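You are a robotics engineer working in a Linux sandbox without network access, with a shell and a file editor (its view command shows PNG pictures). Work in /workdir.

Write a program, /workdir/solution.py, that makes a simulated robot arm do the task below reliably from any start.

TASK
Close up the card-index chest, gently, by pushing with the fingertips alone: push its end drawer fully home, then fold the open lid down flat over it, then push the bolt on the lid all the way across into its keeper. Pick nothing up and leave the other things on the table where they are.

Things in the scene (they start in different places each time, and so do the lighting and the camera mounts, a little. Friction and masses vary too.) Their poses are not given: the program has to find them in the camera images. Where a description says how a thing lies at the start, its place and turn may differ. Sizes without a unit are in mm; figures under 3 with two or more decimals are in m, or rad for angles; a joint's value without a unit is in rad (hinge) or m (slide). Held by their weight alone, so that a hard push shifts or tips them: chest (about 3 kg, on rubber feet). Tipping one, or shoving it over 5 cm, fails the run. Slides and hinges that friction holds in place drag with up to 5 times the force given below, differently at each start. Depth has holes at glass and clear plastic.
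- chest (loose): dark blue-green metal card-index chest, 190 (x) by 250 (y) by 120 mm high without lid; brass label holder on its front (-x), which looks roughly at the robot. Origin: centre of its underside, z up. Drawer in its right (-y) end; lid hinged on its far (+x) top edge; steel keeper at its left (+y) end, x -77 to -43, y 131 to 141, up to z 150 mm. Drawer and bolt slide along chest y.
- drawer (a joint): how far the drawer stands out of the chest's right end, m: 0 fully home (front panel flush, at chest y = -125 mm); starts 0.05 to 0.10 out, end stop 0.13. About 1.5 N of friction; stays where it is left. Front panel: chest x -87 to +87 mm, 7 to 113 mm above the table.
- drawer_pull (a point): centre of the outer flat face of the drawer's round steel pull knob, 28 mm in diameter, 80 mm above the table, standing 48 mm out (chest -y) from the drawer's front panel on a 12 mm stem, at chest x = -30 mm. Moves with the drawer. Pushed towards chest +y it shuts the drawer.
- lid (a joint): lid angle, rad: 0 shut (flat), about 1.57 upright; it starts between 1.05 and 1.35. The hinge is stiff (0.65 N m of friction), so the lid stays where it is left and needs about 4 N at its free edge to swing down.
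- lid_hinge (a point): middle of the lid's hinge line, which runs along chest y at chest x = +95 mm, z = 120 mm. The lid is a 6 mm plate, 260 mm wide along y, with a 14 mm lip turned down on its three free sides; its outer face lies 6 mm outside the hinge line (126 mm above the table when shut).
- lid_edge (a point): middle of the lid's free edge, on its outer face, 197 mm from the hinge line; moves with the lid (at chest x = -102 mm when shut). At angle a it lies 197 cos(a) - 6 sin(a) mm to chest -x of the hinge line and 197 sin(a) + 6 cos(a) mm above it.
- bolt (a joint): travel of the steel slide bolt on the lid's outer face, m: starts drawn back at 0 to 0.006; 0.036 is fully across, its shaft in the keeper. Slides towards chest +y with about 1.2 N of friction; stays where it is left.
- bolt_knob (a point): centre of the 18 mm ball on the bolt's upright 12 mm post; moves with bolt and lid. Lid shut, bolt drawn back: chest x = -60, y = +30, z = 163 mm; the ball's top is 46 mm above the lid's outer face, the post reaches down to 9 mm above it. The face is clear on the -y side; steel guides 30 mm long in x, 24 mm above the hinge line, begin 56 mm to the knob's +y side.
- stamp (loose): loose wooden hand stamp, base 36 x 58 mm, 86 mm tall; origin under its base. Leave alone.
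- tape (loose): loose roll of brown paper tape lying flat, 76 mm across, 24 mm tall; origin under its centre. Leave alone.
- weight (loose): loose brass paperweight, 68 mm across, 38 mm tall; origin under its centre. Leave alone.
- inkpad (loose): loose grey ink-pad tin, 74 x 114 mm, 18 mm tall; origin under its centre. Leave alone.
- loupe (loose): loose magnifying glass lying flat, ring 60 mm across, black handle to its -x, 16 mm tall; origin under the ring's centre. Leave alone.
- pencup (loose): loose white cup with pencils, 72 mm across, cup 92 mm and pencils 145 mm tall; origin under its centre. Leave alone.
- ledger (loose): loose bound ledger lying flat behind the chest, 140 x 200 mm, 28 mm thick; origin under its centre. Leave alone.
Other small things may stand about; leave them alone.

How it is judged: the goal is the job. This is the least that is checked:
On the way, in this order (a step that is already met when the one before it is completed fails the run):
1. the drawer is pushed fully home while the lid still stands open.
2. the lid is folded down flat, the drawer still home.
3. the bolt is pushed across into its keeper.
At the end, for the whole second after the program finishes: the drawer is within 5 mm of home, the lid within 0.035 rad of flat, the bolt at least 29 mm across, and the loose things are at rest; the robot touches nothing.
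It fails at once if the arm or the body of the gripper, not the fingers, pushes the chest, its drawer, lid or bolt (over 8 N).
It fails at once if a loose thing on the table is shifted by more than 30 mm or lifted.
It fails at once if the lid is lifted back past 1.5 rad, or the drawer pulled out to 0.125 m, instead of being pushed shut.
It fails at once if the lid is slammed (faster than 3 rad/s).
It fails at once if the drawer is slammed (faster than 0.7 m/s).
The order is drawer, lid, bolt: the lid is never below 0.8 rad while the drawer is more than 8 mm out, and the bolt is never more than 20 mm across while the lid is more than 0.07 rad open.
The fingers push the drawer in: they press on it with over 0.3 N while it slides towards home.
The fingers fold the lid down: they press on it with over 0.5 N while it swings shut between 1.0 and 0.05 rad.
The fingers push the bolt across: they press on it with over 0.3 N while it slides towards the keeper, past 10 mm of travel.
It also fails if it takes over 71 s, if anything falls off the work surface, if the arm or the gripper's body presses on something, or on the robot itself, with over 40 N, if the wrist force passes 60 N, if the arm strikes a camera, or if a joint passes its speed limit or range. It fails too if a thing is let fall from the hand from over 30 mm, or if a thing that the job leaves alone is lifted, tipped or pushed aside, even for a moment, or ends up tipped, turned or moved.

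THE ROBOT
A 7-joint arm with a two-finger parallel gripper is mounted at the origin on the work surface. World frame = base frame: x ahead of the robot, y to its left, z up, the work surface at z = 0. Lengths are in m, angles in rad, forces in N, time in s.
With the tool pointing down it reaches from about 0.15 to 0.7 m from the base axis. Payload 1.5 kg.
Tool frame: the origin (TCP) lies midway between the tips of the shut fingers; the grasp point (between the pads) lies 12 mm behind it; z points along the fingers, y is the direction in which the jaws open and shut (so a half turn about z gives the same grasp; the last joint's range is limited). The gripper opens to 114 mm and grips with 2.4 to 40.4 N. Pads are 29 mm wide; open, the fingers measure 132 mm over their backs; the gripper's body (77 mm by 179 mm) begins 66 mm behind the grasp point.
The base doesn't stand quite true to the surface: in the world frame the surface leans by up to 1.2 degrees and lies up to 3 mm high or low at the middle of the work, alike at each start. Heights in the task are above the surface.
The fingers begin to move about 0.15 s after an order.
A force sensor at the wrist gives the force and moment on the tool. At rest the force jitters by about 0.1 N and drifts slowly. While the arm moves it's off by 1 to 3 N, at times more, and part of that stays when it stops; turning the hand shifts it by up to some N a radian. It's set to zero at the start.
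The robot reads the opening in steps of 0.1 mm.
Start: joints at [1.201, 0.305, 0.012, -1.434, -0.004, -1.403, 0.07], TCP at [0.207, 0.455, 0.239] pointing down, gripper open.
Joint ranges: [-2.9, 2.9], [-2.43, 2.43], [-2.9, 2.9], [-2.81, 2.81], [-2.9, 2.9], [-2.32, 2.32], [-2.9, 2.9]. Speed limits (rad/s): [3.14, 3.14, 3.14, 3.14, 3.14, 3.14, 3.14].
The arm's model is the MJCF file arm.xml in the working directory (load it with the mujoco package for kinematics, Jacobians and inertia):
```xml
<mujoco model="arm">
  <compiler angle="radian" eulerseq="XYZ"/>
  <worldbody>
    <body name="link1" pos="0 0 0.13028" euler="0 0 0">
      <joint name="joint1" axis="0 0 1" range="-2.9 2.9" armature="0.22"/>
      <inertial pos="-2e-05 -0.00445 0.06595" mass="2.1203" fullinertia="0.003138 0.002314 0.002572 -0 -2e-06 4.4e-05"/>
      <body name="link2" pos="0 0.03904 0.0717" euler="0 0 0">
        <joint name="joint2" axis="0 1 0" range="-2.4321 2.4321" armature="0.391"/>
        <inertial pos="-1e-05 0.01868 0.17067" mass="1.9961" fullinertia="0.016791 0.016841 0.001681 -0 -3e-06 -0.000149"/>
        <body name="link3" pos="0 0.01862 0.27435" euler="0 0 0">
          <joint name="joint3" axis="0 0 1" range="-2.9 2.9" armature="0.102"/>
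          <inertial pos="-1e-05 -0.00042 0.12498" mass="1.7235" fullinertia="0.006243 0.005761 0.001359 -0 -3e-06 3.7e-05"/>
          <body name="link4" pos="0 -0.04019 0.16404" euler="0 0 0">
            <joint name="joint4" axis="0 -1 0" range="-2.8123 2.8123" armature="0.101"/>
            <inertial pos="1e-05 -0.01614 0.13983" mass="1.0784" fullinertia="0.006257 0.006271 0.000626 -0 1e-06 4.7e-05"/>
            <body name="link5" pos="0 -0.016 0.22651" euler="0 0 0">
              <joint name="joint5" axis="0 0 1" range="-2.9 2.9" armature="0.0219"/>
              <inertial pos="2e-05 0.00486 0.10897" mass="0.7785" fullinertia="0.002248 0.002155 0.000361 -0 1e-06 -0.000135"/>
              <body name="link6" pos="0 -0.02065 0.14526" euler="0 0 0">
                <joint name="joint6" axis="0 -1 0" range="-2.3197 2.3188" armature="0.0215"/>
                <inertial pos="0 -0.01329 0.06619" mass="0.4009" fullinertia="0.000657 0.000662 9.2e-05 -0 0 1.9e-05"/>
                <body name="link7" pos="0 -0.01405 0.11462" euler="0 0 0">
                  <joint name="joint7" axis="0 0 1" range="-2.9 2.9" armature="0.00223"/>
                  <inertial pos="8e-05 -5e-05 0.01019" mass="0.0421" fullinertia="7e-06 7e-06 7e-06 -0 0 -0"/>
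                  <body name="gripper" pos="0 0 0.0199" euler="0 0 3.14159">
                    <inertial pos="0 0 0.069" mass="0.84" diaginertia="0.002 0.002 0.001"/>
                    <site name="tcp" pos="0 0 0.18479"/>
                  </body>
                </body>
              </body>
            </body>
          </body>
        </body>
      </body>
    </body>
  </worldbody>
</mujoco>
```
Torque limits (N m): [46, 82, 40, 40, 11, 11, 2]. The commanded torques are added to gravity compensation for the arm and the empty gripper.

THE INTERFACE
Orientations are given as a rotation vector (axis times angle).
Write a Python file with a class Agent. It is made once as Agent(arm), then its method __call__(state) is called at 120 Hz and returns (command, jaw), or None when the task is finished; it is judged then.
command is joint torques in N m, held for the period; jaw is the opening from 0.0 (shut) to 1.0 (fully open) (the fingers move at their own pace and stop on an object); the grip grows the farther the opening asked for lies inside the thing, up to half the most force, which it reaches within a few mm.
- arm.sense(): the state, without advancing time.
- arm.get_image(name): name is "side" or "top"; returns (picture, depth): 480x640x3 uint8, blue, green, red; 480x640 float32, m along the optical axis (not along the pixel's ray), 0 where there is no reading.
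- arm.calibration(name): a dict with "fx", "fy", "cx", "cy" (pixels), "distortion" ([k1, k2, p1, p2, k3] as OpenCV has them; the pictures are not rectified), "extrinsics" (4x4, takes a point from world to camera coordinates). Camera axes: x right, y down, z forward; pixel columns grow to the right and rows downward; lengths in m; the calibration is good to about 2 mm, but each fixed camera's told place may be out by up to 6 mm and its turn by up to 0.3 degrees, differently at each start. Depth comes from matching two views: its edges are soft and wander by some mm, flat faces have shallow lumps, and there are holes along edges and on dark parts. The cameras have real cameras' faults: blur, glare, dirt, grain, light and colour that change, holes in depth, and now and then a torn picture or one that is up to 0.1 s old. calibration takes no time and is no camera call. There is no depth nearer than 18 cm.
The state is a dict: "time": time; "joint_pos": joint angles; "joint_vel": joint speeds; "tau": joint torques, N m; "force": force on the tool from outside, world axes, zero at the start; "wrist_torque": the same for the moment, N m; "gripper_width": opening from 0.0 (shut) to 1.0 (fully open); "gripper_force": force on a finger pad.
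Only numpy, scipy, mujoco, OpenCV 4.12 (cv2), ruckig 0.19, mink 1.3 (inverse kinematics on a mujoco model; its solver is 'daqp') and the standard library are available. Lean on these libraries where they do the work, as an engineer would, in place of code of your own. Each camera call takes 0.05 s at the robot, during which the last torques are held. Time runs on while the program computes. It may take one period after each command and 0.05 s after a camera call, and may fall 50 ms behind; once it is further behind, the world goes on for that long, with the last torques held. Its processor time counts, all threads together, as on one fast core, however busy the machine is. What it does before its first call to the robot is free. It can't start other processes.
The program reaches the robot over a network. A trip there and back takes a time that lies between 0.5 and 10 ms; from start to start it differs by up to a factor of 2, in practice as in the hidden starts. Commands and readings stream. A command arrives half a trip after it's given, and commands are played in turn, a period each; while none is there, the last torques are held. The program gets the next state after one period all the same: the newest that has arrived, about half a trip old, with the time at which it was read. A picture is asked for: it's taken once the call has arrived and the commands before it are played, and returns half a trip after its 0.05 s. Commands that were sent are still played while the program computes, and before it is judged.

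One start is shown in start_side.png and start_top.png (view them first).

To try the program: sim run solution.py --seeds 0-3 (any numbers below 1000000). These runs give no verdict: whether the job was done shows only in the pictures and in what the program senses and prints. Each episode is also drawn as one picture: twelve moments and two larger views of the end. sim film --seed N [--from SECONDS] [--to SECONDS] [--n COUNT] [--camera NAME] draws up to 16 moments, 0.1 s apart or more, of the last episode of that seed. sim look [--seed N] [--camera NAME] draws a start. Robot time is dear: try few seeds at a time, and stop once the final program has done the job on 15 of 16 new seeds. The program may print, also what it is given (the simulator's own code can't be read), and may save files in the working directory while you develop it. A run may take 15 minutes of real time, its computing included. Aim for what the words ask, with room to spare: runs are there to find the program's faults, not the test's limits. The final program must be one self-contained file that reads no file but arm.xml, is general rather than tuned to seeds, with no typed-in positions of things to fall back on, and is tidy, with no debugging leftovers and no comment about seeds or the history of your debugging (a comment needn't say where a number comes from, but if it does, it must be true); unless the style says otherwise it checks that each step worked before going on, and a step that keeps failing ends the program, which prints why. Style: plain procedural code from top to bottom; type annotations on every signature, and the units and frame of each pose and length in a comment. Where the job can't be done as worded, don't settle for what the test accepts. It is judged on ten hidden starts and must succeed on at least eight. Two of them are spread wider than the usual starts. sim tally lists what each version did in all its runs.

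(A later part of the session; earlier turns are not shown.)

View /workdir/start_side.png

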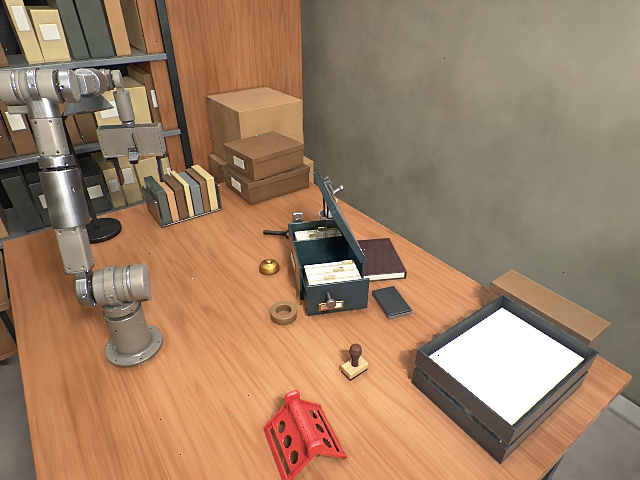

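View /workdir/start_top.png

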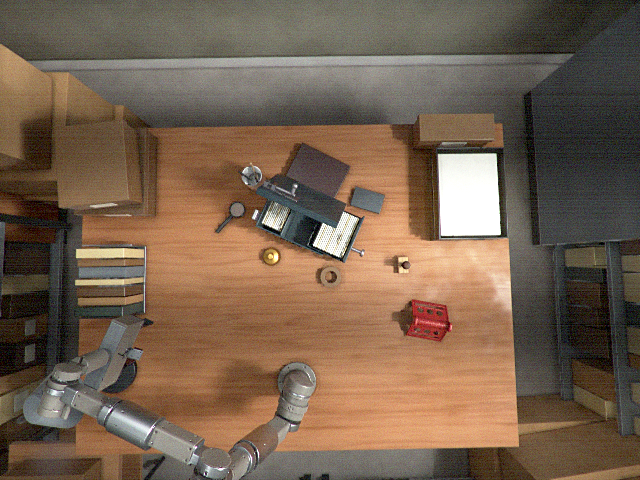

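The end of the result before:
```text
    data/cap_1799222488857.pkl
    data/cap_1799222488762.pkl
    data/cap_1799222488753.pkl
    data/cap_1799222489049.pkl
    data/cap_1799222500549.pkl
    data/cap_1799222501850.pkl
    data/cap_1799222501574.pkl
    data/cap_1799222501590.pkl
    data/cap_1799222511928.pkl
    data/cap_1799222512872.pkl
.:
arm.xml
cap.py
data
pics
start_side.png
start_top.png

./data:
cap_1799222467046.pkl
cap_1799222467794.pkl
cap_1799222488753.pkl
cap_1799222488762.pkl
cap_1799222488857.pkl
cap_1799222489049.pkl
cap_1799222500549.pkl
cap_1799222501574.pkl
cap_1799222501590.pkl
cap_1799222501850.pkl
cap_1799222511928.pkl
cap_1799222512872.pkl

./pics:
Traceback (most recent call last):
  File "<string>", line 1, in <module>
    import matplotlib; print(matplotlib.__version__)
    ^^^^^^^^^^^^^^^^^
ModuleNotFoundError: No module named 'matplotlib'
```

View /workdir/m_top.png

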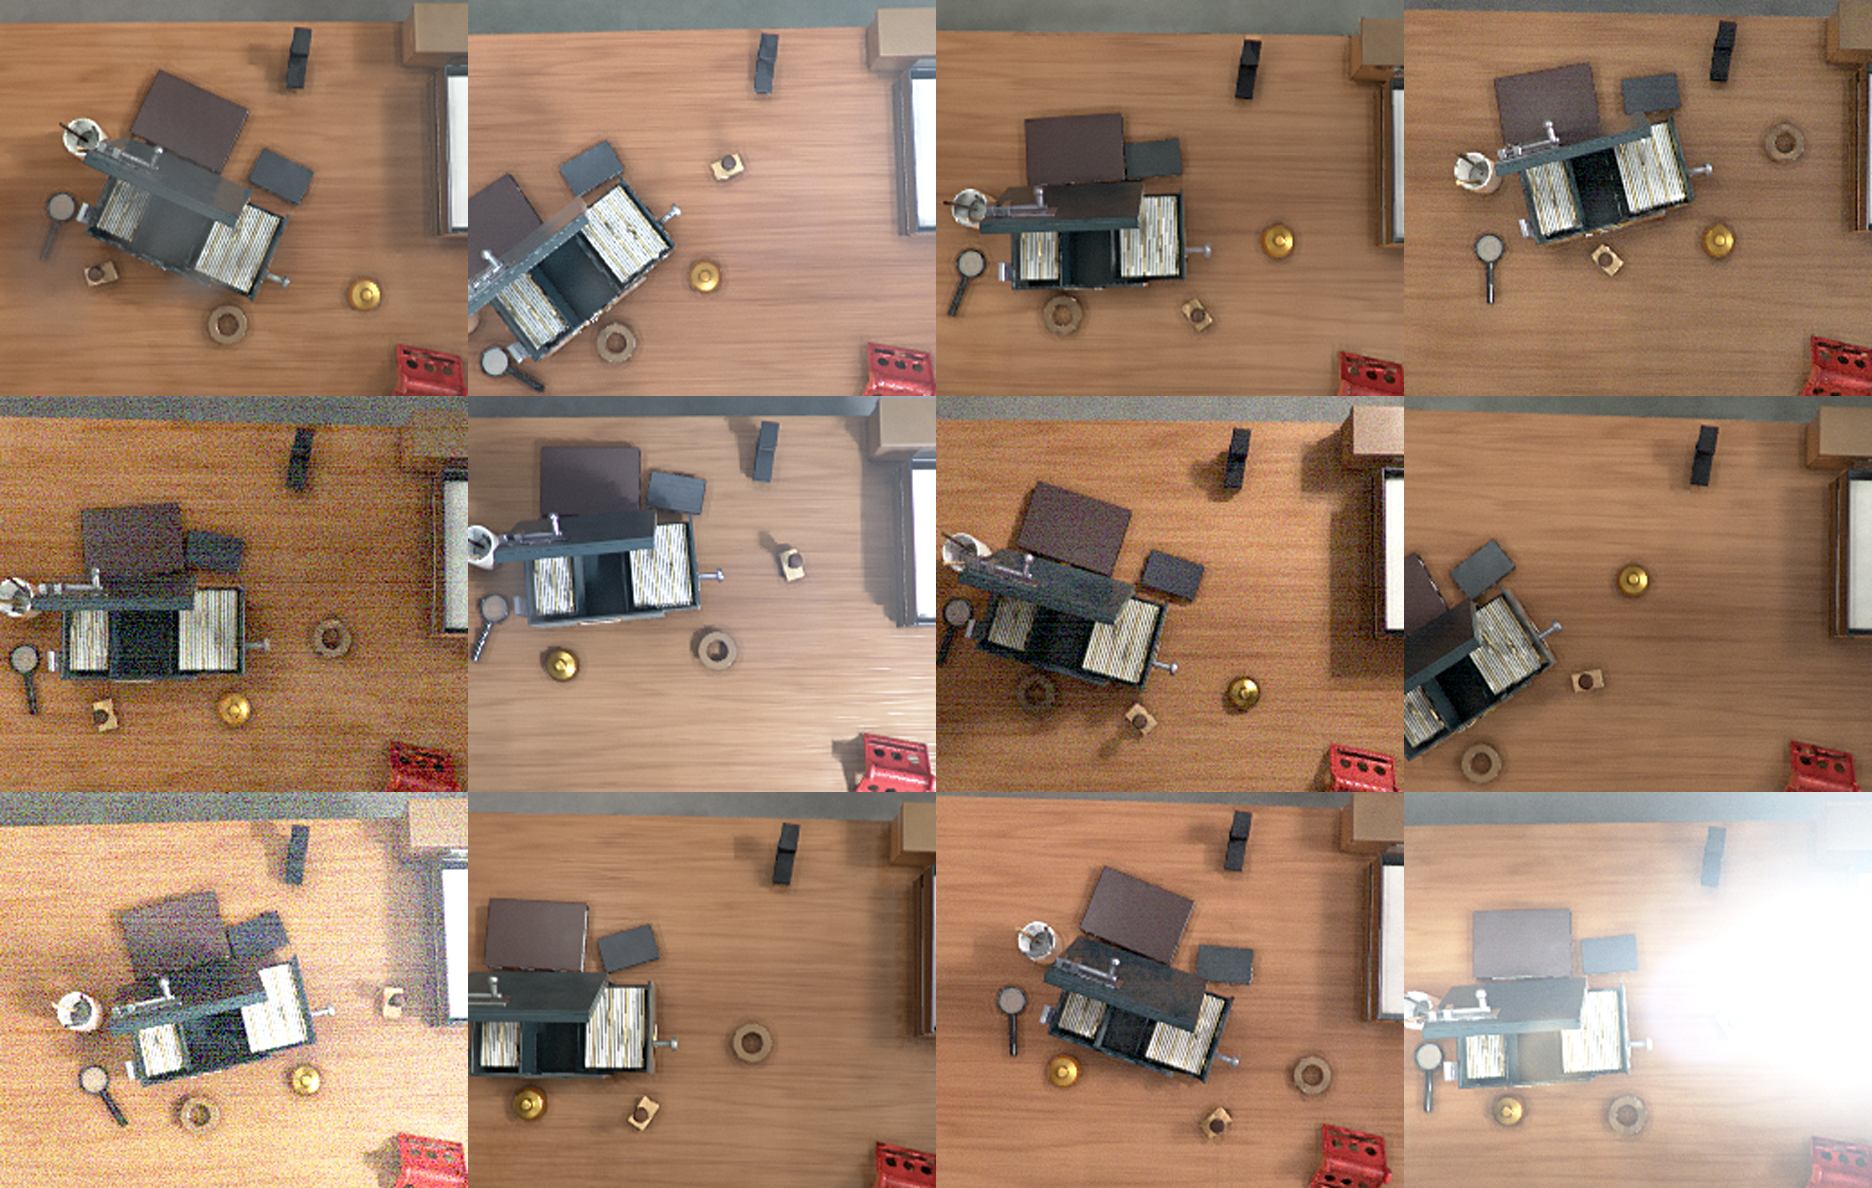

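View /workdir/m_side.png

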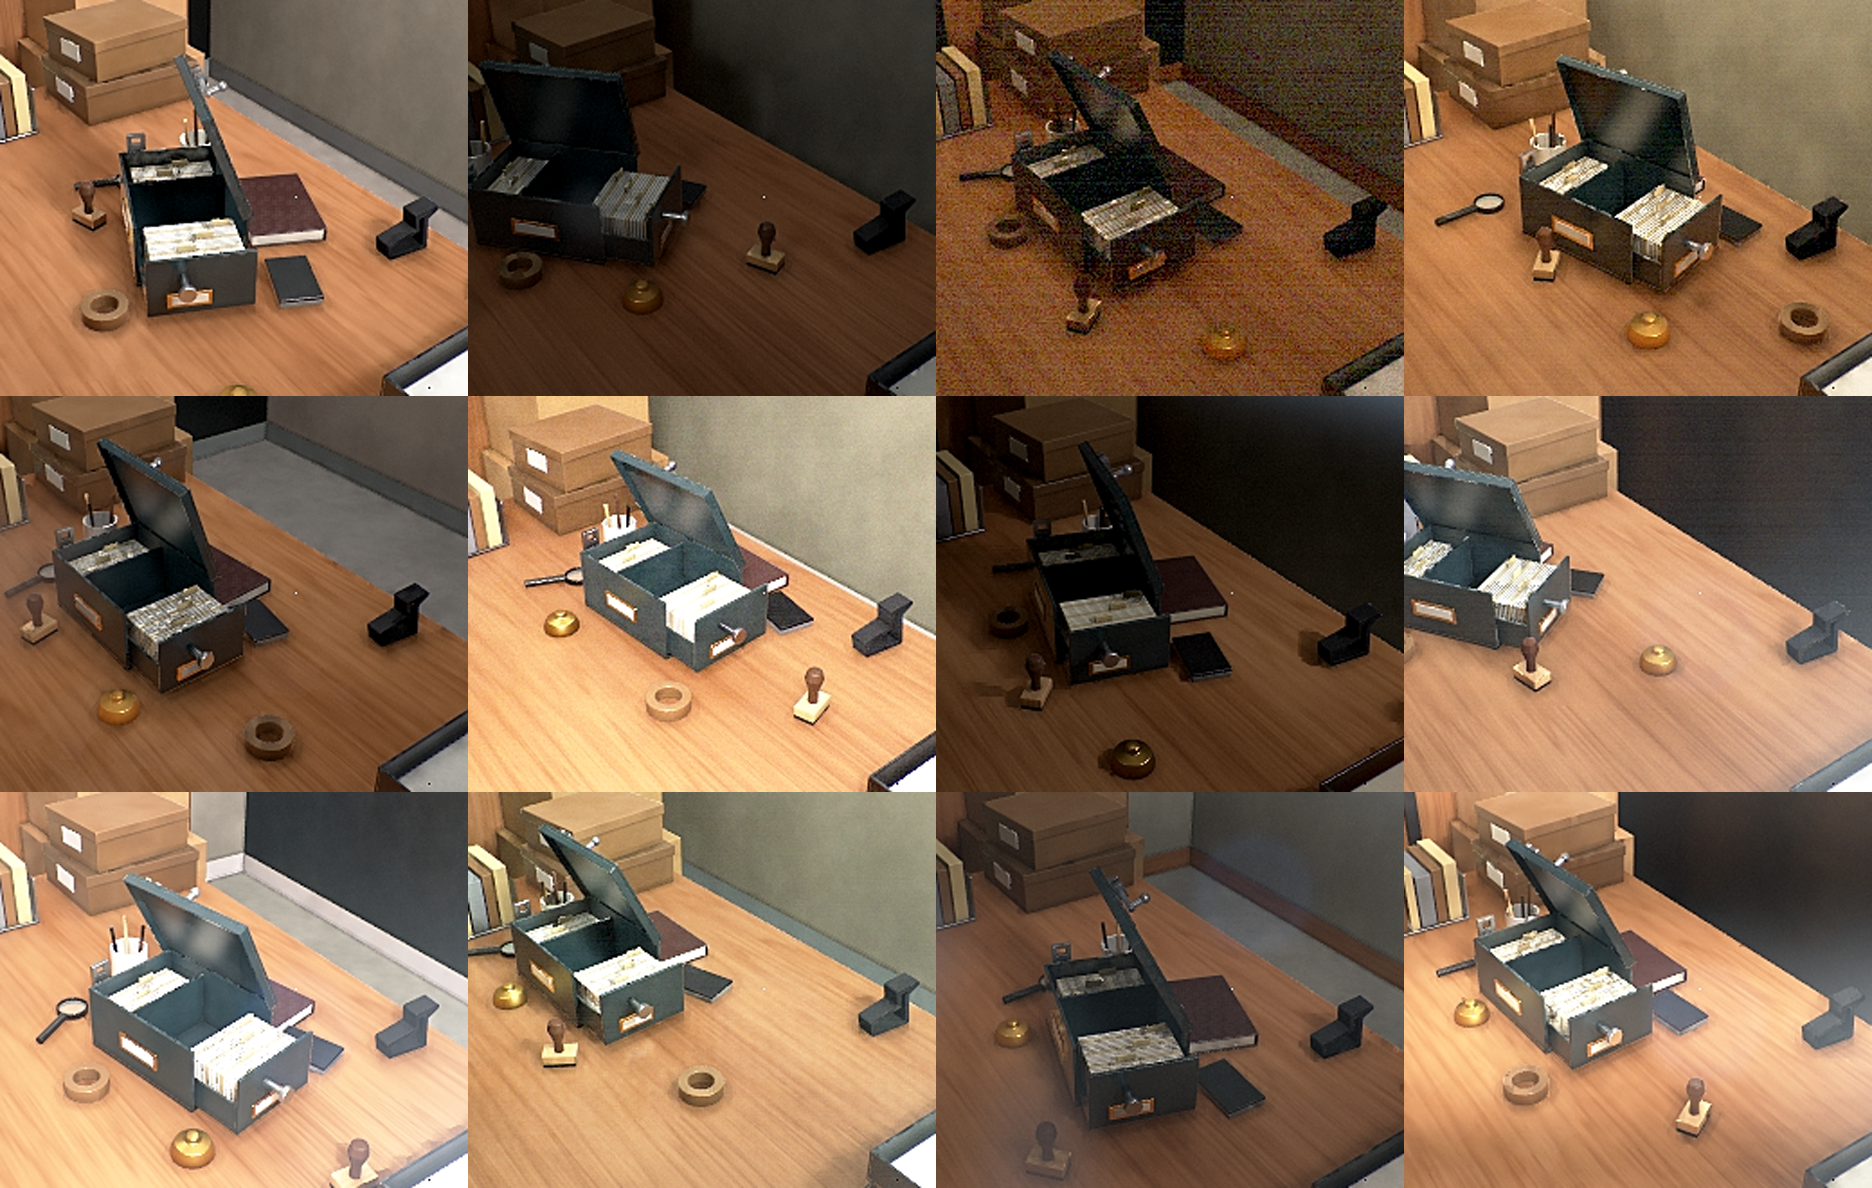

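```bash
cd /workdir; cat > v2.py <<'E'
import pickle,glob,cv2,numpy as np
fs=sorted(glob.glob('data/cap*'))
def cloud(dep,cal):
    K=np.array([[cal['fx'],0,cal['cx']],[0,cal['fy'],cal['cy']],[0,0,1]])
    u,v=np.meshgrid(np.arange(640.),np.arange(480.))
    n=cv2.undistortPoints(np.stack([u,v],-1).reshape(-1,1,2),K,np.array(cal['distortion'])).reshape(480,640,2)
    P=np.dstack([n*dep[...,None],dep]); E=cal['extrinsics']
    return (P-E[:3,3])@E[:3,:3]
if __name__=='__main__':
  for c in ('top','side'):
    ims=[]
    for f in fs:
        d=pickle.load(open(f,'rb')); dep=d[c][0][1]
        z=cloud(dep,d[c+'_cal'])[...,2]
        im=cv2.applyColorMap(np.clip((z+0.02)/0.36*255,0,255).astype(np.uint8),cv2.COLORMAP_TURBO); im[dep==0]=255
        ims.append(cv2.resize(im[110:330,150:410] if c=='top' else im[140:360,170:430],None,fx=1.8,fy=1.8,interpolation=cv2.INTER_NEAREST))
    cv2.imwrite(f'm_{c}.png',np.vstack([np.hstack(ims[i:i+4]) for i in (0,4,8)]))
E
python v2.py
```

View /workdir/m_top.png

View /workdir/m_side.png

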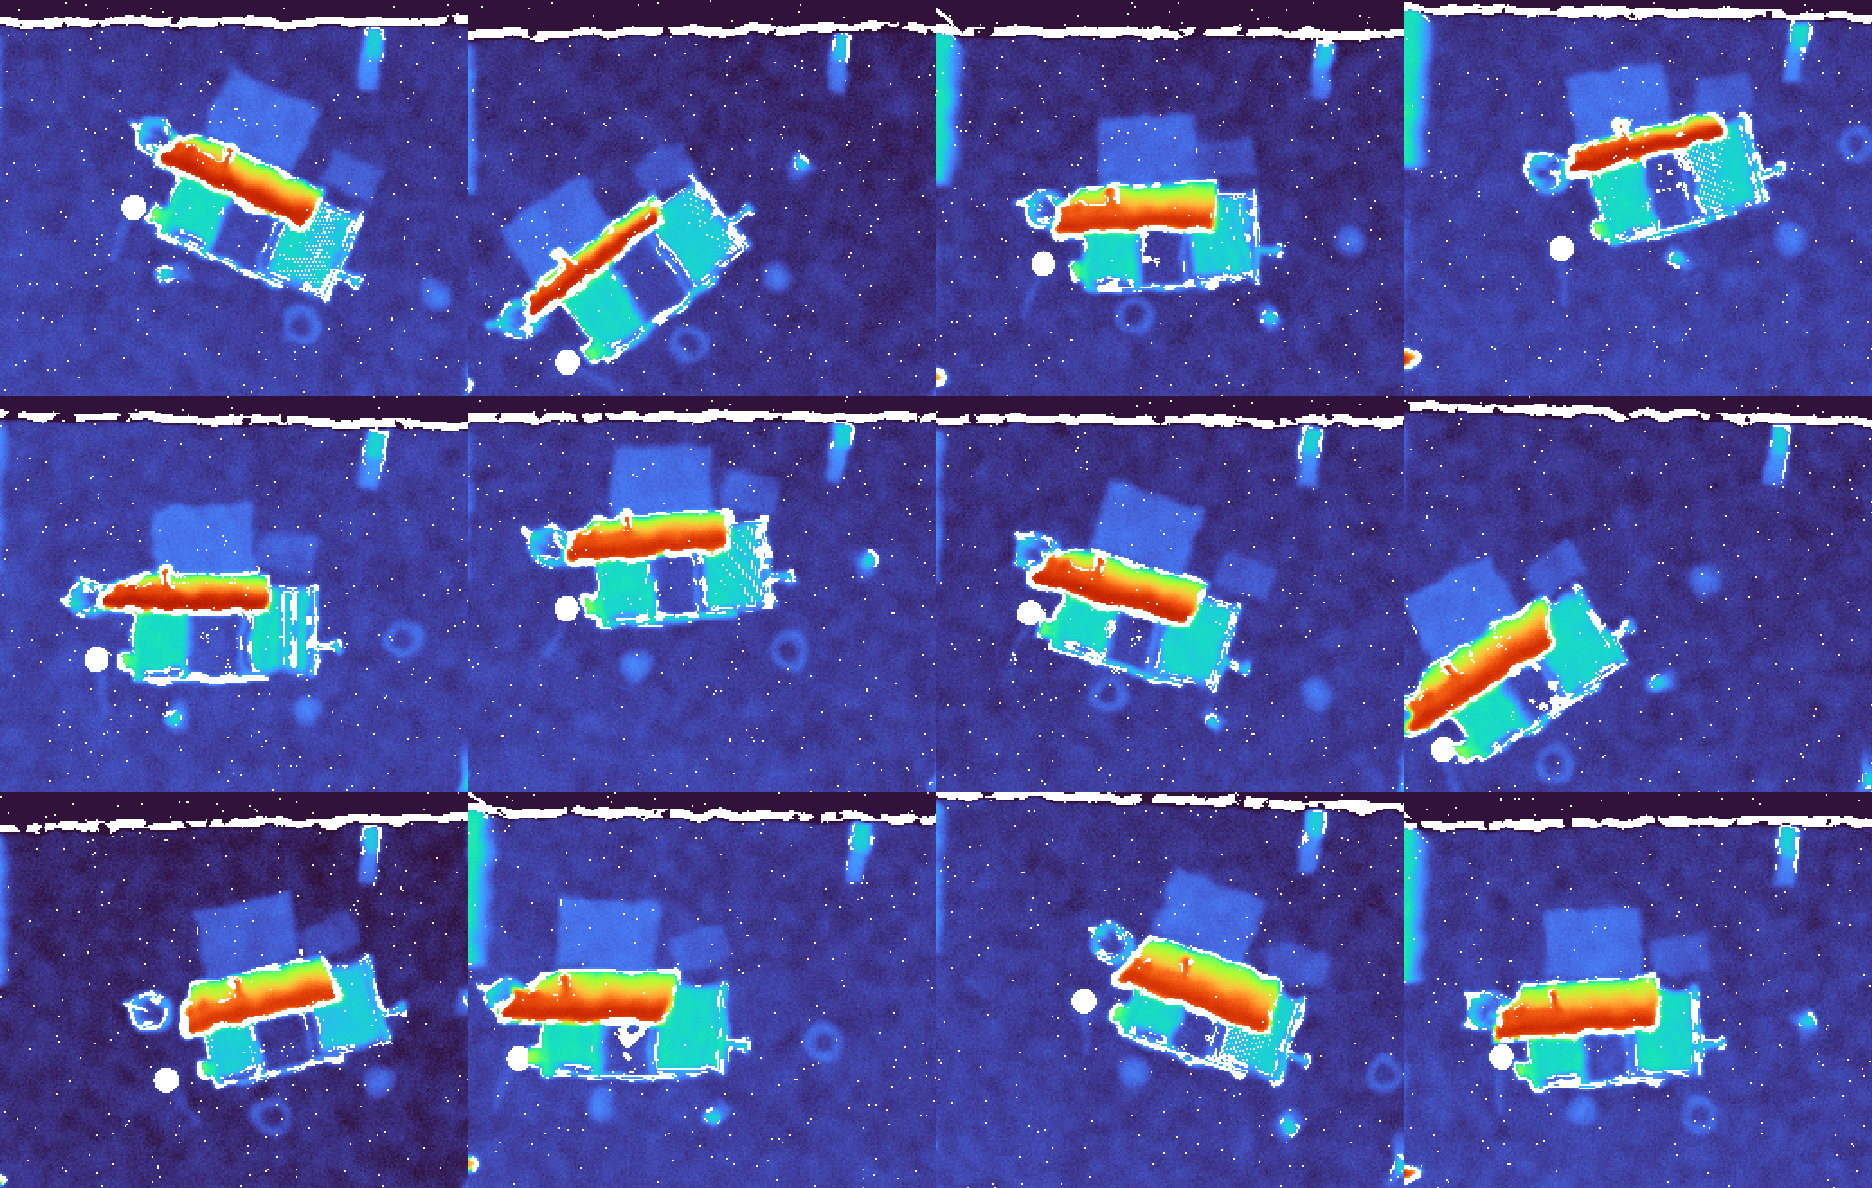

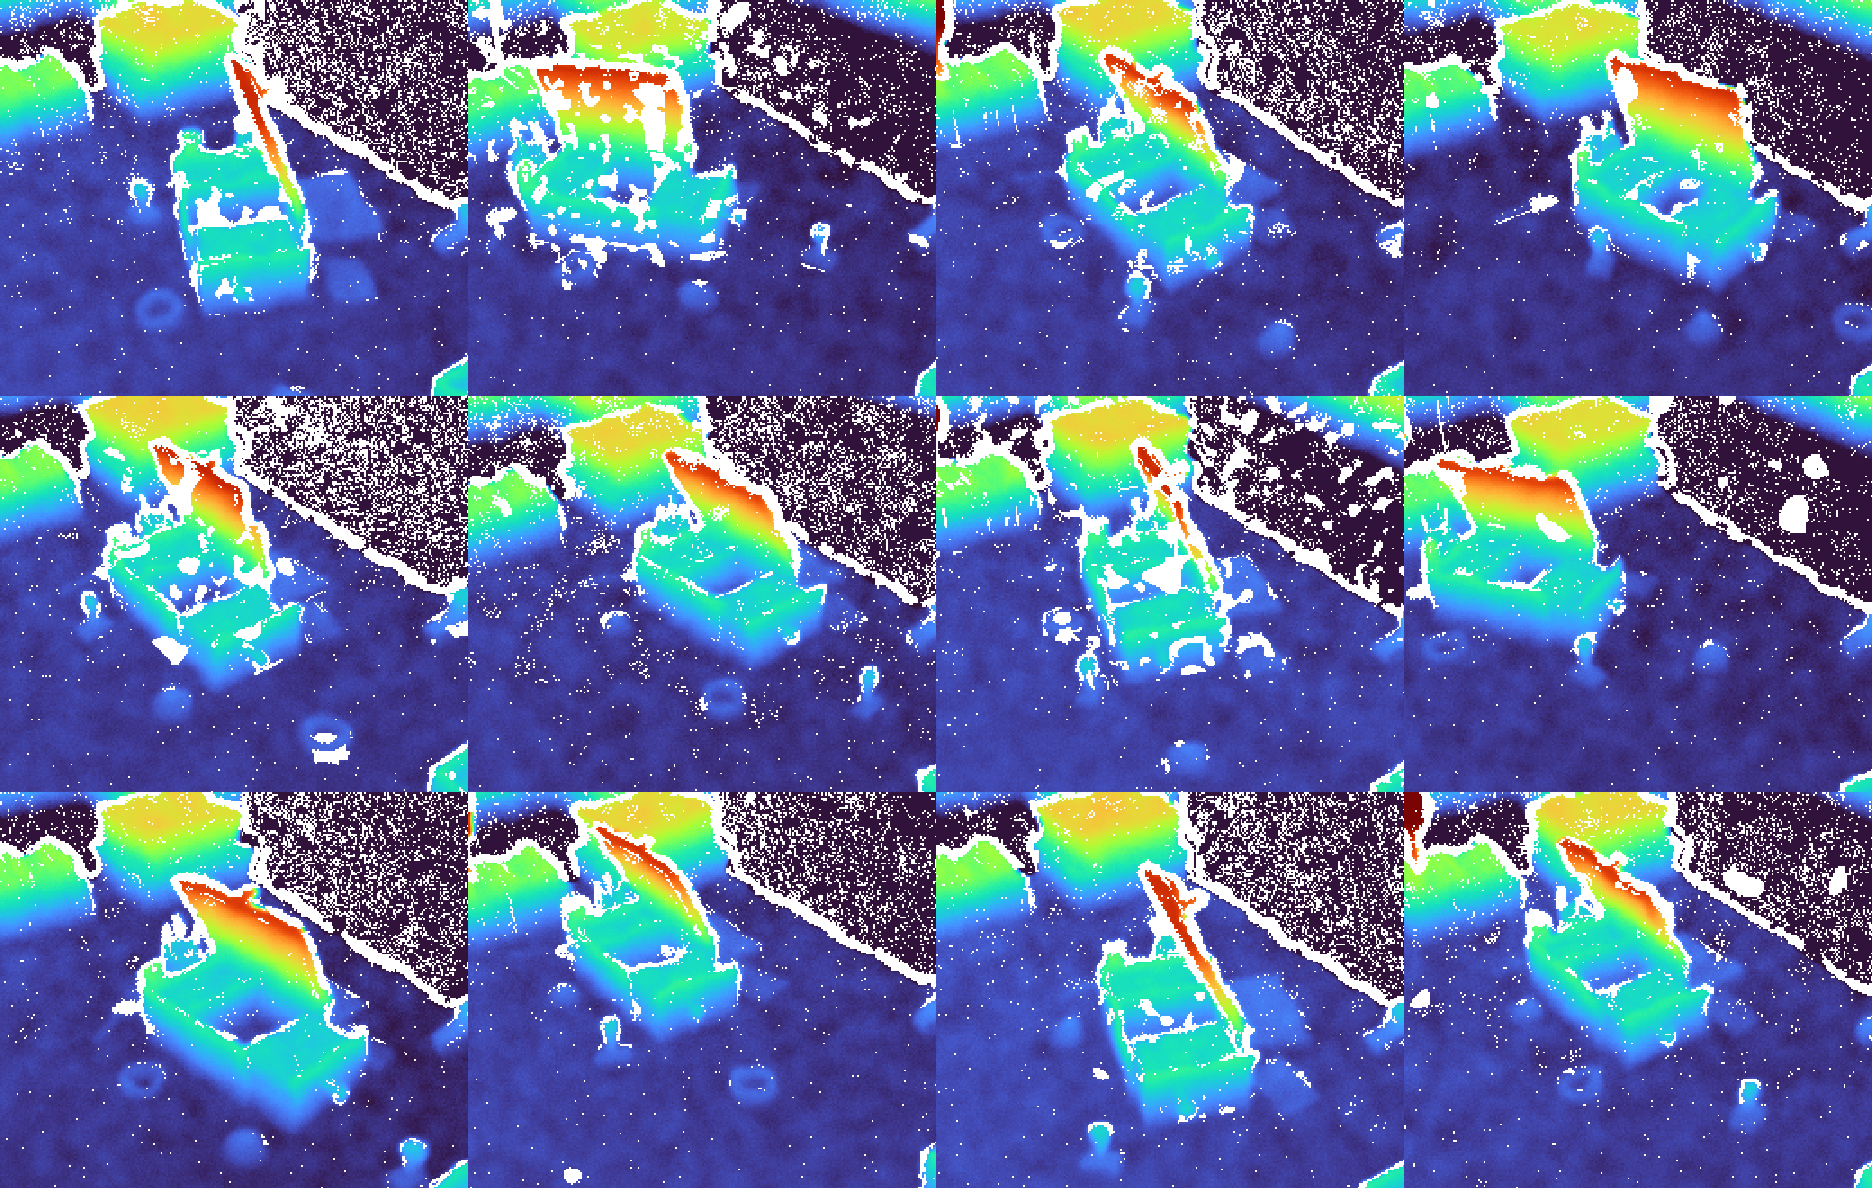

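```bash
cd /workdir; sim look --seed 0 --camera foo; sim look --seed 0; cat > v3.py <<'E'
from v2 import *
for f in fs:
    d=pickle.load(open(f,'rb')); s=''
    for c in ('top','side'):
        dep=np.median([x[1] for x in d[c]],0); P=cloud(dep,d[c+'_cal'])[dep>0]
        P=P[(P[:,0]>0.1)&(P[:,0]<0.75)&(abs(P[:,1])<0.45)&(abs(P[:,2])<0.03)]
        A=np.c_[P[:,0]-0.45,P[:,1],np.ones(len(P))]; m=np.ones(len(P),bool)
        for t in (.012,.008,.006,.006):
            w=np.linalg.lstsq(A[m],P[m,2],rcond=None)[0]; r=P[:,2]-A@w; m=abs(r)<t
        E=d[c+'_cal']['extrinsics']
        a,b=d[c][0][1],d[c][1][1]; k=(a>0)&(b>0)&(a<1.4)
        s+=f"{c} {np.round(w*1e3,1)} sd {r[m].std()*1e3:.1f} fr {np.median(abs(a-b)[k])*1e3:.1f} pos {np.round(-E[:3,:3].T@E[:3,3],2)}| "
    print(s)
d=pickle.load(open(fs[0],'rb'))
cv2.imwrite('g.png',np.hstack([cv2.resize(d['side'][0][0][60:220,60:220],None,fx=5,fy=5,interpolation=cv2.INTER_CUBIC),cv2.resize(d['top'][0][0][280:440,20:180],None,fx=5,fy=5,interpolation=cv2.INTER_CUBIC)]))
E
python v3.py; ls pics
```

View /workdir/g.png

```text
picture: /workdir/pics/look_2.png
top [-9.7  4.5  2.3] sd 2.6 fr 2.9 pos [ 0.45 -0.11  1.33]| side [-11.6   5.2   2. ] sd 2.4 fr 2.4 pos [-0.05 -0.92  0.79]| 
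top [-10.4   8.   -3.3] sd 2.6 fr 3.0 pos [ 0.43 -0.1   1.35]| side [-10.2   4.1  -3.1] sd 2.3 fr 2.5 pos [-0.05 -0.91  0.8 ]| 
top [-10.2   4.   -2.6] sd 2.6 fr 3.0 pos [ 0.44 -0.11  1.36]| side [-11.6   6.1  -0.8] sd 2.4 fr 2.5 pos [-0.04 -0.94  0.82]| 
top [-8.3  0.7  2.9] sd 2.6 fr 3.0 pos [ 0.46 -0.1   1.36]| side [-6.9 -1.6 -5.2] sd 2.4 fr 2.5 pos [-0.07 -0.9   0.79]| 
top [-6.1  3.4  4.3] sd 2.6 fr 3.0 pos [ 0.45 -0.08  1.36]| side [-4.1  5.4  0.3] sd 2.4 fr 2.5 pos [-0.05 -0.91  0.83]| 
top [-7.9  4.3  2.2] sd 2.6 fr 3.0 pos [ 0.44 -0.09  1.34]| side [-7.8  6.3 -2.1] sd 2.4 fr 2.5 pos [-0.07 -0.91  0.81]| 
top [-7.9 -0.7 -0.5] sd 2.6 fr 3.0 pos [ 0.47 -0.11  1.35]| side [-4.5  2.1  4.1] sd 2.4 fr 2.5 pos [-0.05 -0.92  0.8 ]| 
top [-8.9  4.6 -0.7] sd 2.6 fr 3.0 pos [ 0.47 -0.09  1.35]| side [-12.2   0.9  -3.2] sd 2.4 fr 2.6 pos [-0.04 -0.92  0.83]| 
top [-6.5  3.1 -7.6] sd 2.7 fr 3.0 pos [ 0.44 -0.1   1.36]| side [-10.    9.1  -3.6] sd 2.4 fr 2.5 pos [-0.04 -0.91  0.81]| 
top [-3.9  3.9  3.2] sd 2.6 fr 3.0 pos [ 0.43 -0.11  1.34]| side [-9.2  2.9  1.3] sd 2.3 fr 2.5 pos [-0.07 -0.93  0.81]| 
top [-10.5   6.7  -0.2] sd 2.6 fr 3.1 pos [ 0.47 -0.11  1.36]| side [-10.9   6.    5.7] sd 2.5 fr 2.4 pos [-0.03 -0.91  0.83]| 
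top [-11.    3.    2.6] sd 2.6 fr 3.1 pos [ 0.44 -0.11  1.36]| side [-8.8  4.4  0.9] sd 2.4 fr 2.5 pos [-0.04 -0.93  0.83]| 
look_2.png
refused: cameras: side, top
```

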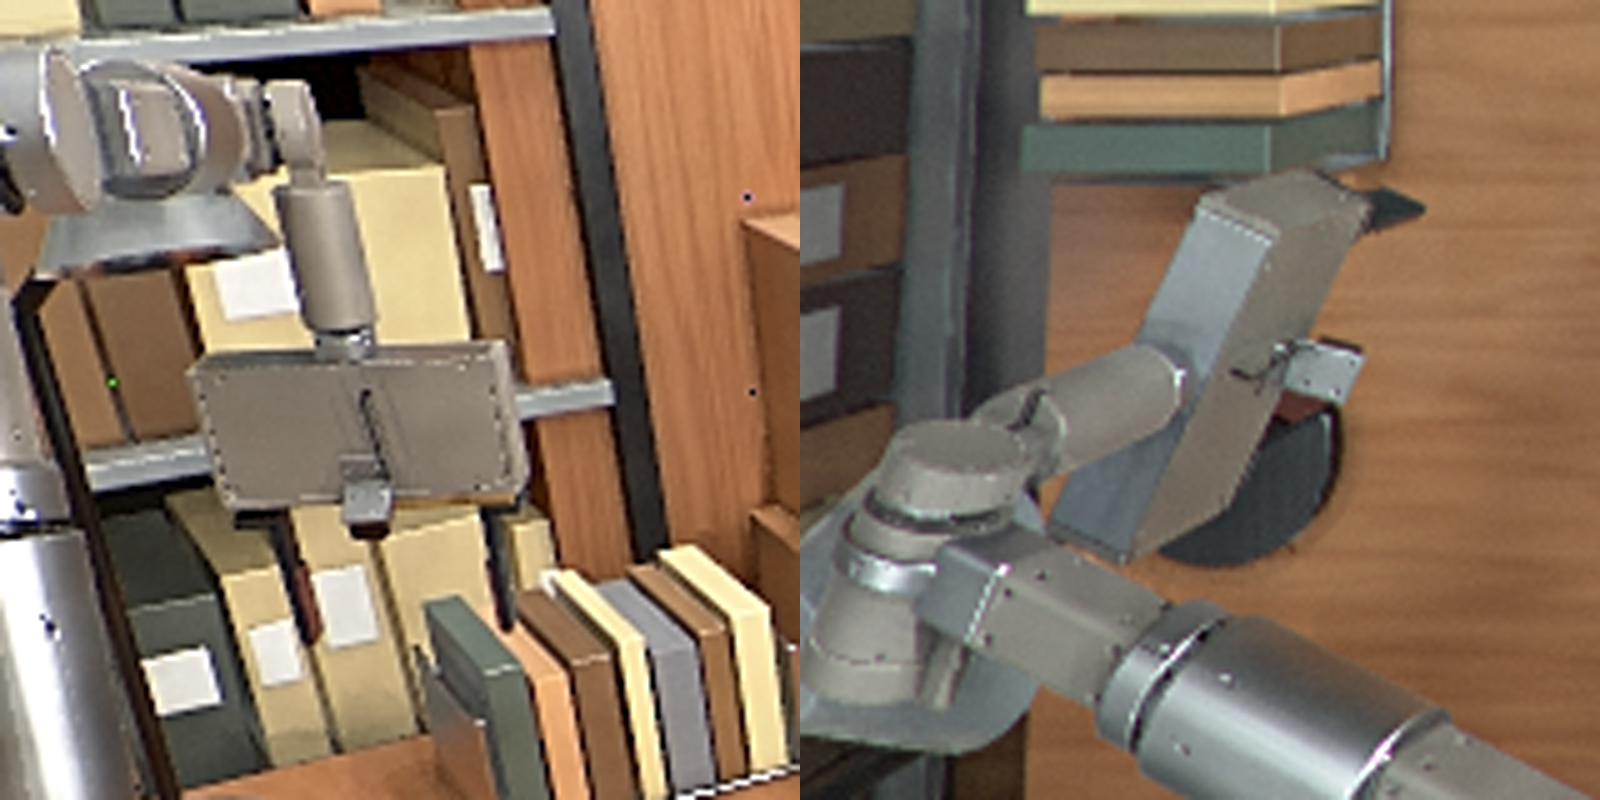

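```bash
cd /workdir; cat > ctl.py <<'E'
import numpy as np, pickle, time, mujoco, mink
from ruckig import Ruckig, InputParameter, Trajectory
from scipy.spatial.transform import Rotation as Rot
DT=1/120
class Agent:
    def __init__(s, arm):
        s.m=mujoco.MjModel.from_xml_path('arm.xml'); s.m.opt.gravity[:]=0; s.d=mujoco.MjData(s.m)
        s.cfg=mink.Configuration(s.m); s.arm=arm; s.g=s.run(); s.log=[]; s.I=np.zeros(7); s.ims=[]
    def __call__(s, st):
        s.st=st
        return next(s.g,None)
    def ik(s,p,R,q0):
        t=mink.FrameTask('tcp','site',1,.3); t.set_target(mink.SE3.from_rotation_and_translation(mink.SO3.from_matrix(R),np.array(p)))
        po=mink.PostureTask(s.m,[0,0,.1,0,0,0,0]); po.set_target(np.zeros(7)); s.cfg.update(q0)
        for _ in range(40):
            v=mink.solve_ik(s.cfg,[t,po],1,'daqp',1e-3); s.cfg.integrate_inplace(v*.5,1)
        return s.cfg.q.copy()
    def servo(s,q,v,a):
        st=s.st; s.d.qpos[:]=st['joint_pos']; s.d.qvel[:]=v; mujoco.mj_forward(s.m,s.d)
        M=np.zeros((7,7)); mujoco.mj_fullM(s.m,M,s.d.qM) if hasattr(s.d,'qM') else mujoco.mj_fullM(s.m,s.d,M)
        e=q-st['joint_pos']; ev=v-st['joint_vel']
        P=M@(500*e)+np.array([20,20,20,20,10,10,3])*e
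        s.I+=P*DT*5
        tau=M@(a+36*ev)+P+s.I+s.d.qfrc_bias+np.array([1,1,1,1,.3,.3,.03])*ev
        s.log.append(np.r_[st['time'],q,st['joint_pos'],st['joint_vel'],tau,st['force'],v])
        return tau,0.
    def mv(s,q1):
        i=InputParameter(7); i.current_position=s.q; i.target_position=q1; i.max_velocity=[1]*7; i.max_acceleration=[2]*7; i.max_jerk=[8]*7
        T=Trajectory(7); Ruckig(7).calculate(i,T)
        for t in np.arange(0,T.duration+.7,DT):
            yield s.servo(*map(np.array,T.at_time(min(t,T.duration))))
        s.q=q1
    def run(s):
        s.q=s.st['joint_pos'].copy()
        def R(y): return Rot.from_euler('z',y).as_matrix()@np.diag([-1,1,-1.])
        print(s.q)
        s.d.qpos[:]=s.q; mujoco.mj_forward(s.m,s.d); print(s.d.site_xmat.reshape(3,3).round(2))
        q=s.q.copy(); q[1]-=.3; q[3]+=.0; q[5]-=.3
        yield from s.mv(q)
        q=q.copy(); q[0]=-1.19
        yield from s.mv(q)
        q=s.ik([.2,-.5,.42],R(-1.19),q)
        for j7 in (-.15,1.42,-1.7):
            q=q.copy(); q[6]=j7
            yield from s.mv(q)
            s.ims.append((s.st['joint_pos'],[s.arm.get_image('side') for _ in range(3)],s.arm.calibration('side')))
        for k in range(120):
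            s.log.append(np.r_[s.st['time'],q,s.st['joint_pos'],s.st['joint_vel'],np.zeros(7),s.st['force'],np.zeros(7)])
            yield np.zeros(7),0.
        pickle.dump((np.array(s.log),s.ims),open('data/ctl.pkl','wb'))
E
python -c "
import mujoco;print(mujoco.__version__, mujoco.mj_fullM.__doc__)"; sim run ctl.py --seeds 0
cat > plot.py <<'E'
import numpy as np,cv2
COL=[(0,0,220),(0,160,0),(220,0,0),(0,160,200),(200,0,200),(200,160,0),(0,0,0)]
def plot(fn,t,panels,W=1600,H=240):
    out=[]
    for name,Y in panels:
        Y=np.asarray(Y).reshape(len(t),-1); im=np.full((H,W,3),255,np.uint8); lo,hi=Y.min(),Y.max()+1e-9
        X=(60+(t-t[0])/(t[-1]-t[0])*(W-70))
        for v in np.linspace(lo,hi,7):
            y=int(H-12-(v-lo)/(hi-lo)*(H-30)); cv2.line(im,(60,y),(W,y),(225,)*3); cv2.putText(im,'%.3g'%v,(2,y+4),0,.4,(0,0,0))
        for s in range(int(t[0])+1,int(t[-1])+1):
            x=int(np.interp(s,t,X)); cv2.line(im,(x,0),(x,H),(235,)*3); cv2.putText(im,str(s),(x,H-2),0,.35,(0,0,0))
        for k in range(Y.shape[1]):
            cv2.polylines(im,[np.c_[X,H-12-(Y[:,k]-lo)/(hi-lo)*(H-30)].astype(np.int32)],False,COL[k%7])
        cv2.putText(im,name,(70,14),0,.5,(0,0,0)); out.append(im)
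    cv2.imwrite(fn,np.vstack(out))
E
cat > v4.py <<'E'
import pickle,numpy as np,cv2
from plot import plot
L,ims=pickle.load(open('data/ctl.pkl','rb'))
plot('p.png',L[:,0],[('err',L[:,1:8]-L[:,8:15]),('vel',L[:,15:22]),('tau',L[:,22:29]),('F',L[:,29:32])])
import mujoco
m=mujoco.MjModel.from_xml_path('arm.xml');d=mujoco.MjData(m);o=[]
for q,I,c in ims:
    d.qpos[:]=q;mujoco.mj_forward(m,d);p=d.site_xpos[0];R=d.site_xmat.reshape(3,3);E=c['extrinsics']
    def pr(x):
        x=E[:3,:3]@x+E[:3,3];return np.array([c['fx']*x[0]/x[2]+c['cx'],c['fy']*x[1]/x[2]+c['cy']])
    u=pr(p).astype(int)+[0,-50]; im=np.mean([i[0] for i in I],0).astype(np.uint8)
    A=np.array([[3.5,0,300-3.5*u[0]],[0,3.5,350-3.5*u[1]]]);im=cv2.warpAffine(im,A,(600,700),flags=cv2.INTER_CUBIC)
    f=lambda x:tuple((A@np.r_[pr(x),1]).astype(int).tolist())
    for k,cl in enumerate([(0,0,255),(0,255,0),(255,0,0)]): cv2.line(im,f(p),f(p+R[:,k]*.03),cl)
    o.append(im)
cv2.imwrite('g.png',np.hstack(o))
E
python v4.py
```

View /workdir/g.png

View /workdir/p.png

```text
3.10.0 mj_fullM(m: mujoco._structs.MjModel, d: mujoco._structs.MjData, dst: typing.Annotated[numpy.typing.NDArray[numpy.float64], "[m, n]", "flags.writeable", "flags.c_contiguous"]) -> None

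Convert sparse inertia matrix into full (i.e. dense) matrix.

seed 0: stopped at 0.00 s: the program stopped with an error, or used up its computing time (0.0 s)
  peaks (forces smoothed over 0.04 s; joint_speed as a share of its limit): {'wrist_N': 0.0, 'joint_speed': 0.0}
  printed:
    Traceback (most recent call last):
      File "/workdir/ctl.py", line 11, in __call__
        return next(s.g,None)
      File "/workdir/ctl.py", line 39, in run
        yield from s.mv(q)
      File "/workdir/ctl.py", line 31, in mv
        yield s.servo(*map(np.array,T.at_time(min(t,T.duration))))
              ~~~~~~~^^^^^^^^^^^^^^^^^^^^^^^^^^^^^^^^^^^^^^^^^^^^^
      File "/workdir/ctl.py", line 20, in servo
        M=np.zeros((7,7)); mujoco.mj_fullM(s.m,M,s.d.qM) if hasattr(s.d,'qM') else mujoco.mj_fullM(s.m,s.d,M)
                           ~~~~~~~~~~~~~~~^^^^^^^^^^^^^^
    TypeError: mj_fullM(): incompatible function arguments. The following argument types are supported:
        1. (m: mujoco._structs.MjModel, d: mujoco._structs.MjData, dst: typing.Annotated[numpy.typing.NDArray[numpy.float64], "[m, n]", "flags.writeable", "flags.c_contiguous"]) -> None
    
    Invoked with: <mujoco._structs.MjModel object at 0x7f9d0c168f70>, array([[0., 0., 0., 0., 0., 0., 0.],
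           [0., 0., 0., 0., 0., 0., 0.],
           [0., 0., 0., 0., 0., 0., 0.],
           [0., 0., 0., 0., 0., 0., 0.],
           [0., 0., 0., 0., 0., 0., 0.],
           [0., 0., 0., 0., 0., 0., 0.],
           [0., 0., 0., 0., 0., 0., 0.]]), array([ 8.48779844e-01,  1.64504349e+00, -5.42605290e-02,  4.57941802e-01,
            8.09250372e-02,  4.41371090e-01,  4.60964230e-01,  8.99904897e-03,
           -3.27490238e-01,  7.67062593e-03,  6.25523574e-02, -1.61869764e-02,
            8.57394636e-02,  1.76942619e-02,  9.92778757e-02,  6.13743319e-02,
           -1.19578367e-03,  5.26911587e-02,  1.75590885e-02,  3.20561561e-02,
            6.85122337e-03,  3.23700037e-03, -2.32947543e-07,  1.71640673e-04,
           -8.80574360e-07, -9.59844072e-04,  4.51375846e-06, -1.00528227e-03])
    [ 1.20325374e+00  3.09154333e-01  1.47488792e-02 -1.43856109e+00
      5.34457452e-04 -1.39995819e+00  6.93897020e-02]
    [[ 0.41  0.91 -0.01]
     [ 0.91 -0.41 -0.  ]
     [-0.01 -0.   -1.  ]]
1 run
Traceback (most recent call last):
  File "/workdir/v4.py", line 3, in <module>
    L,ims=pickle.load(open('data/ctl.pkl','rb'))
                      ~~~~^^^^^^^^^^^^^^^^^^^^^
FileNotFoundError: [Errno 2] No such file or directory: 'data/ctl.pkl'
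```

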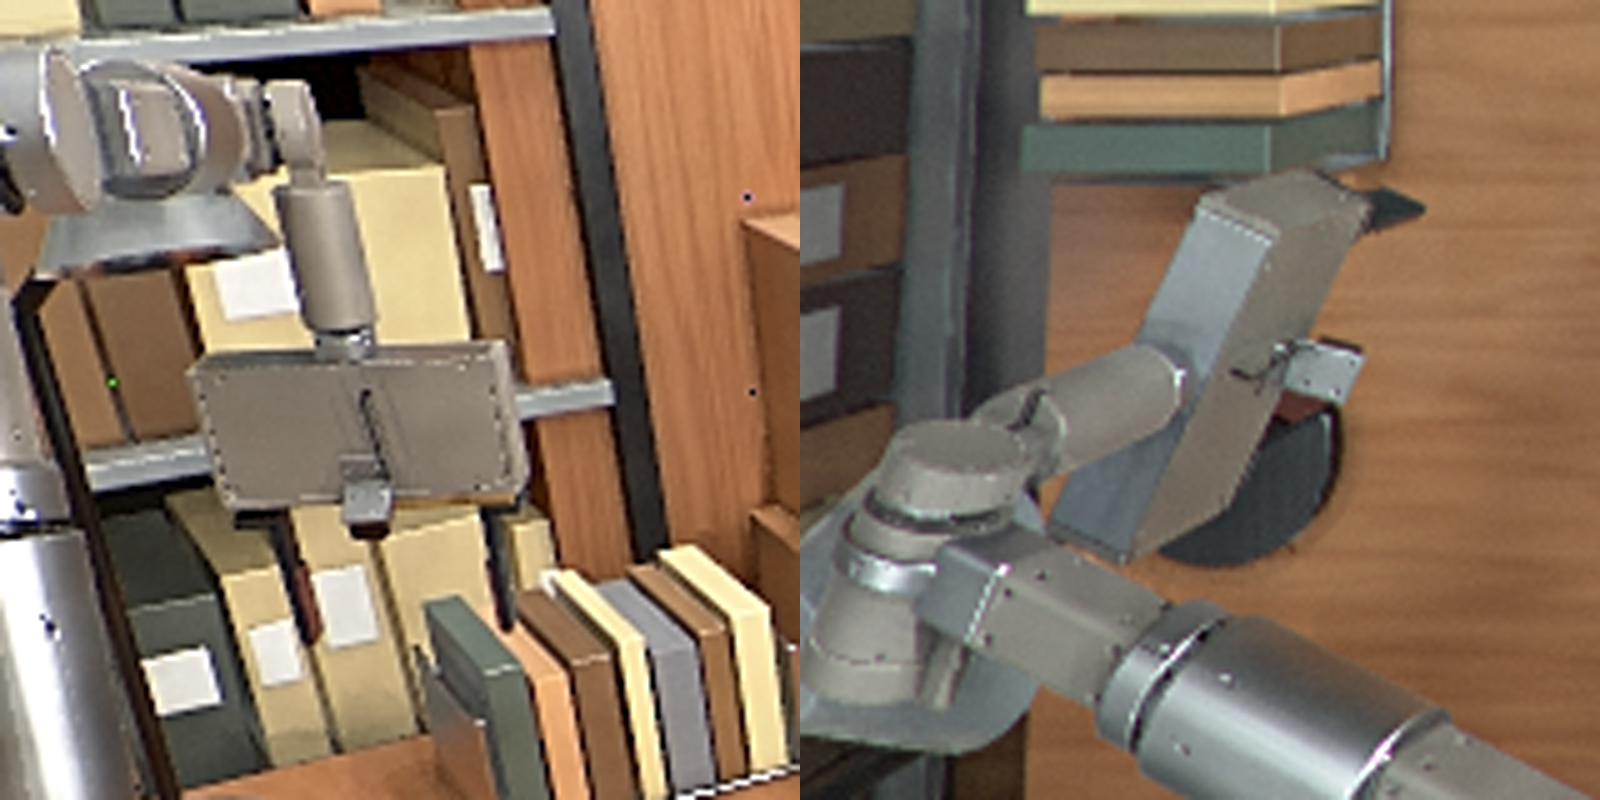

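```text
The path /workdir/p.png does not exist. Please provide a valid path.
```

```bash
cd /workdir; sed -i "s/mujoco.mj_fullM(s.m,M,s.d.qM) if hasattr(s.d,'qM') else //; s/np.diag(\[-1,1,-1.\])/np.diag([1,-1,-1.])/; s/q=s.q.copy(); q\[1\]-=.3.*/q=s.ik([.16,.38,.42],R(1.19),s.q)/" ctl.py; sim run ctl.py --seeds 0; python v4.py
```

View /workdir/g.png

View /workdir/p.png

```text
seed 0: stopped at 7.84 s: joint 4 passed its speed limit (7.84 s)
  peaks (forces smoothed over 0.04 s; joint_speed as a share of its limit): {'wrist_N': 30.48, 'joint_speed': 1.28}
  printed:
    [ 1.20325374e+00  3.09154333e-01  1.47488792e-02 -1.43856109e+00
      5.34457452e-04 -1.39995819e+00  6.93897020e-02]
    [[ 0.41  0.91 -0.01]
     [ 0.91 -0.41 -0.  ]
     [-0.01 -0.   -1.  ]]
seed 0 drawn, picture: /workdir/pics/film_14_0.png
1 run
Traceback (most recent call last):
  File "/workdir/v4.py", line 3, in <module>
    L,ims=pickle.load(open('data/ctl.pkl','rb'))
                      ~~~~^^^^^^^^^^^^^^^^^^^^^
FileNotFoundError: [Errno 2] No such file or directory: 'data/ctl.pkl'
```

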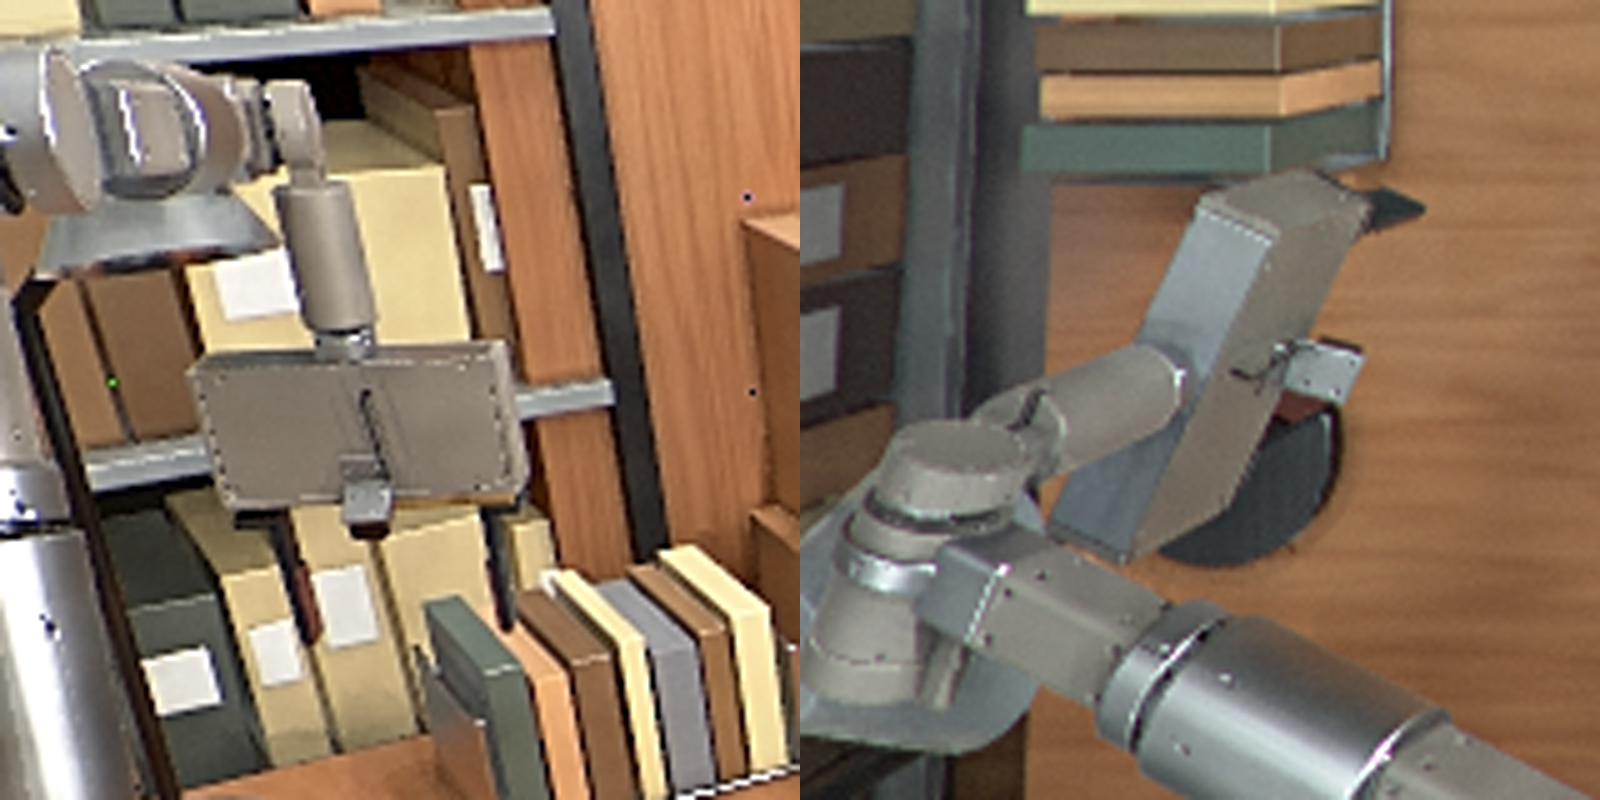

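```text
The path /workdir/p.png does not exist. Please provide a valid path.
```

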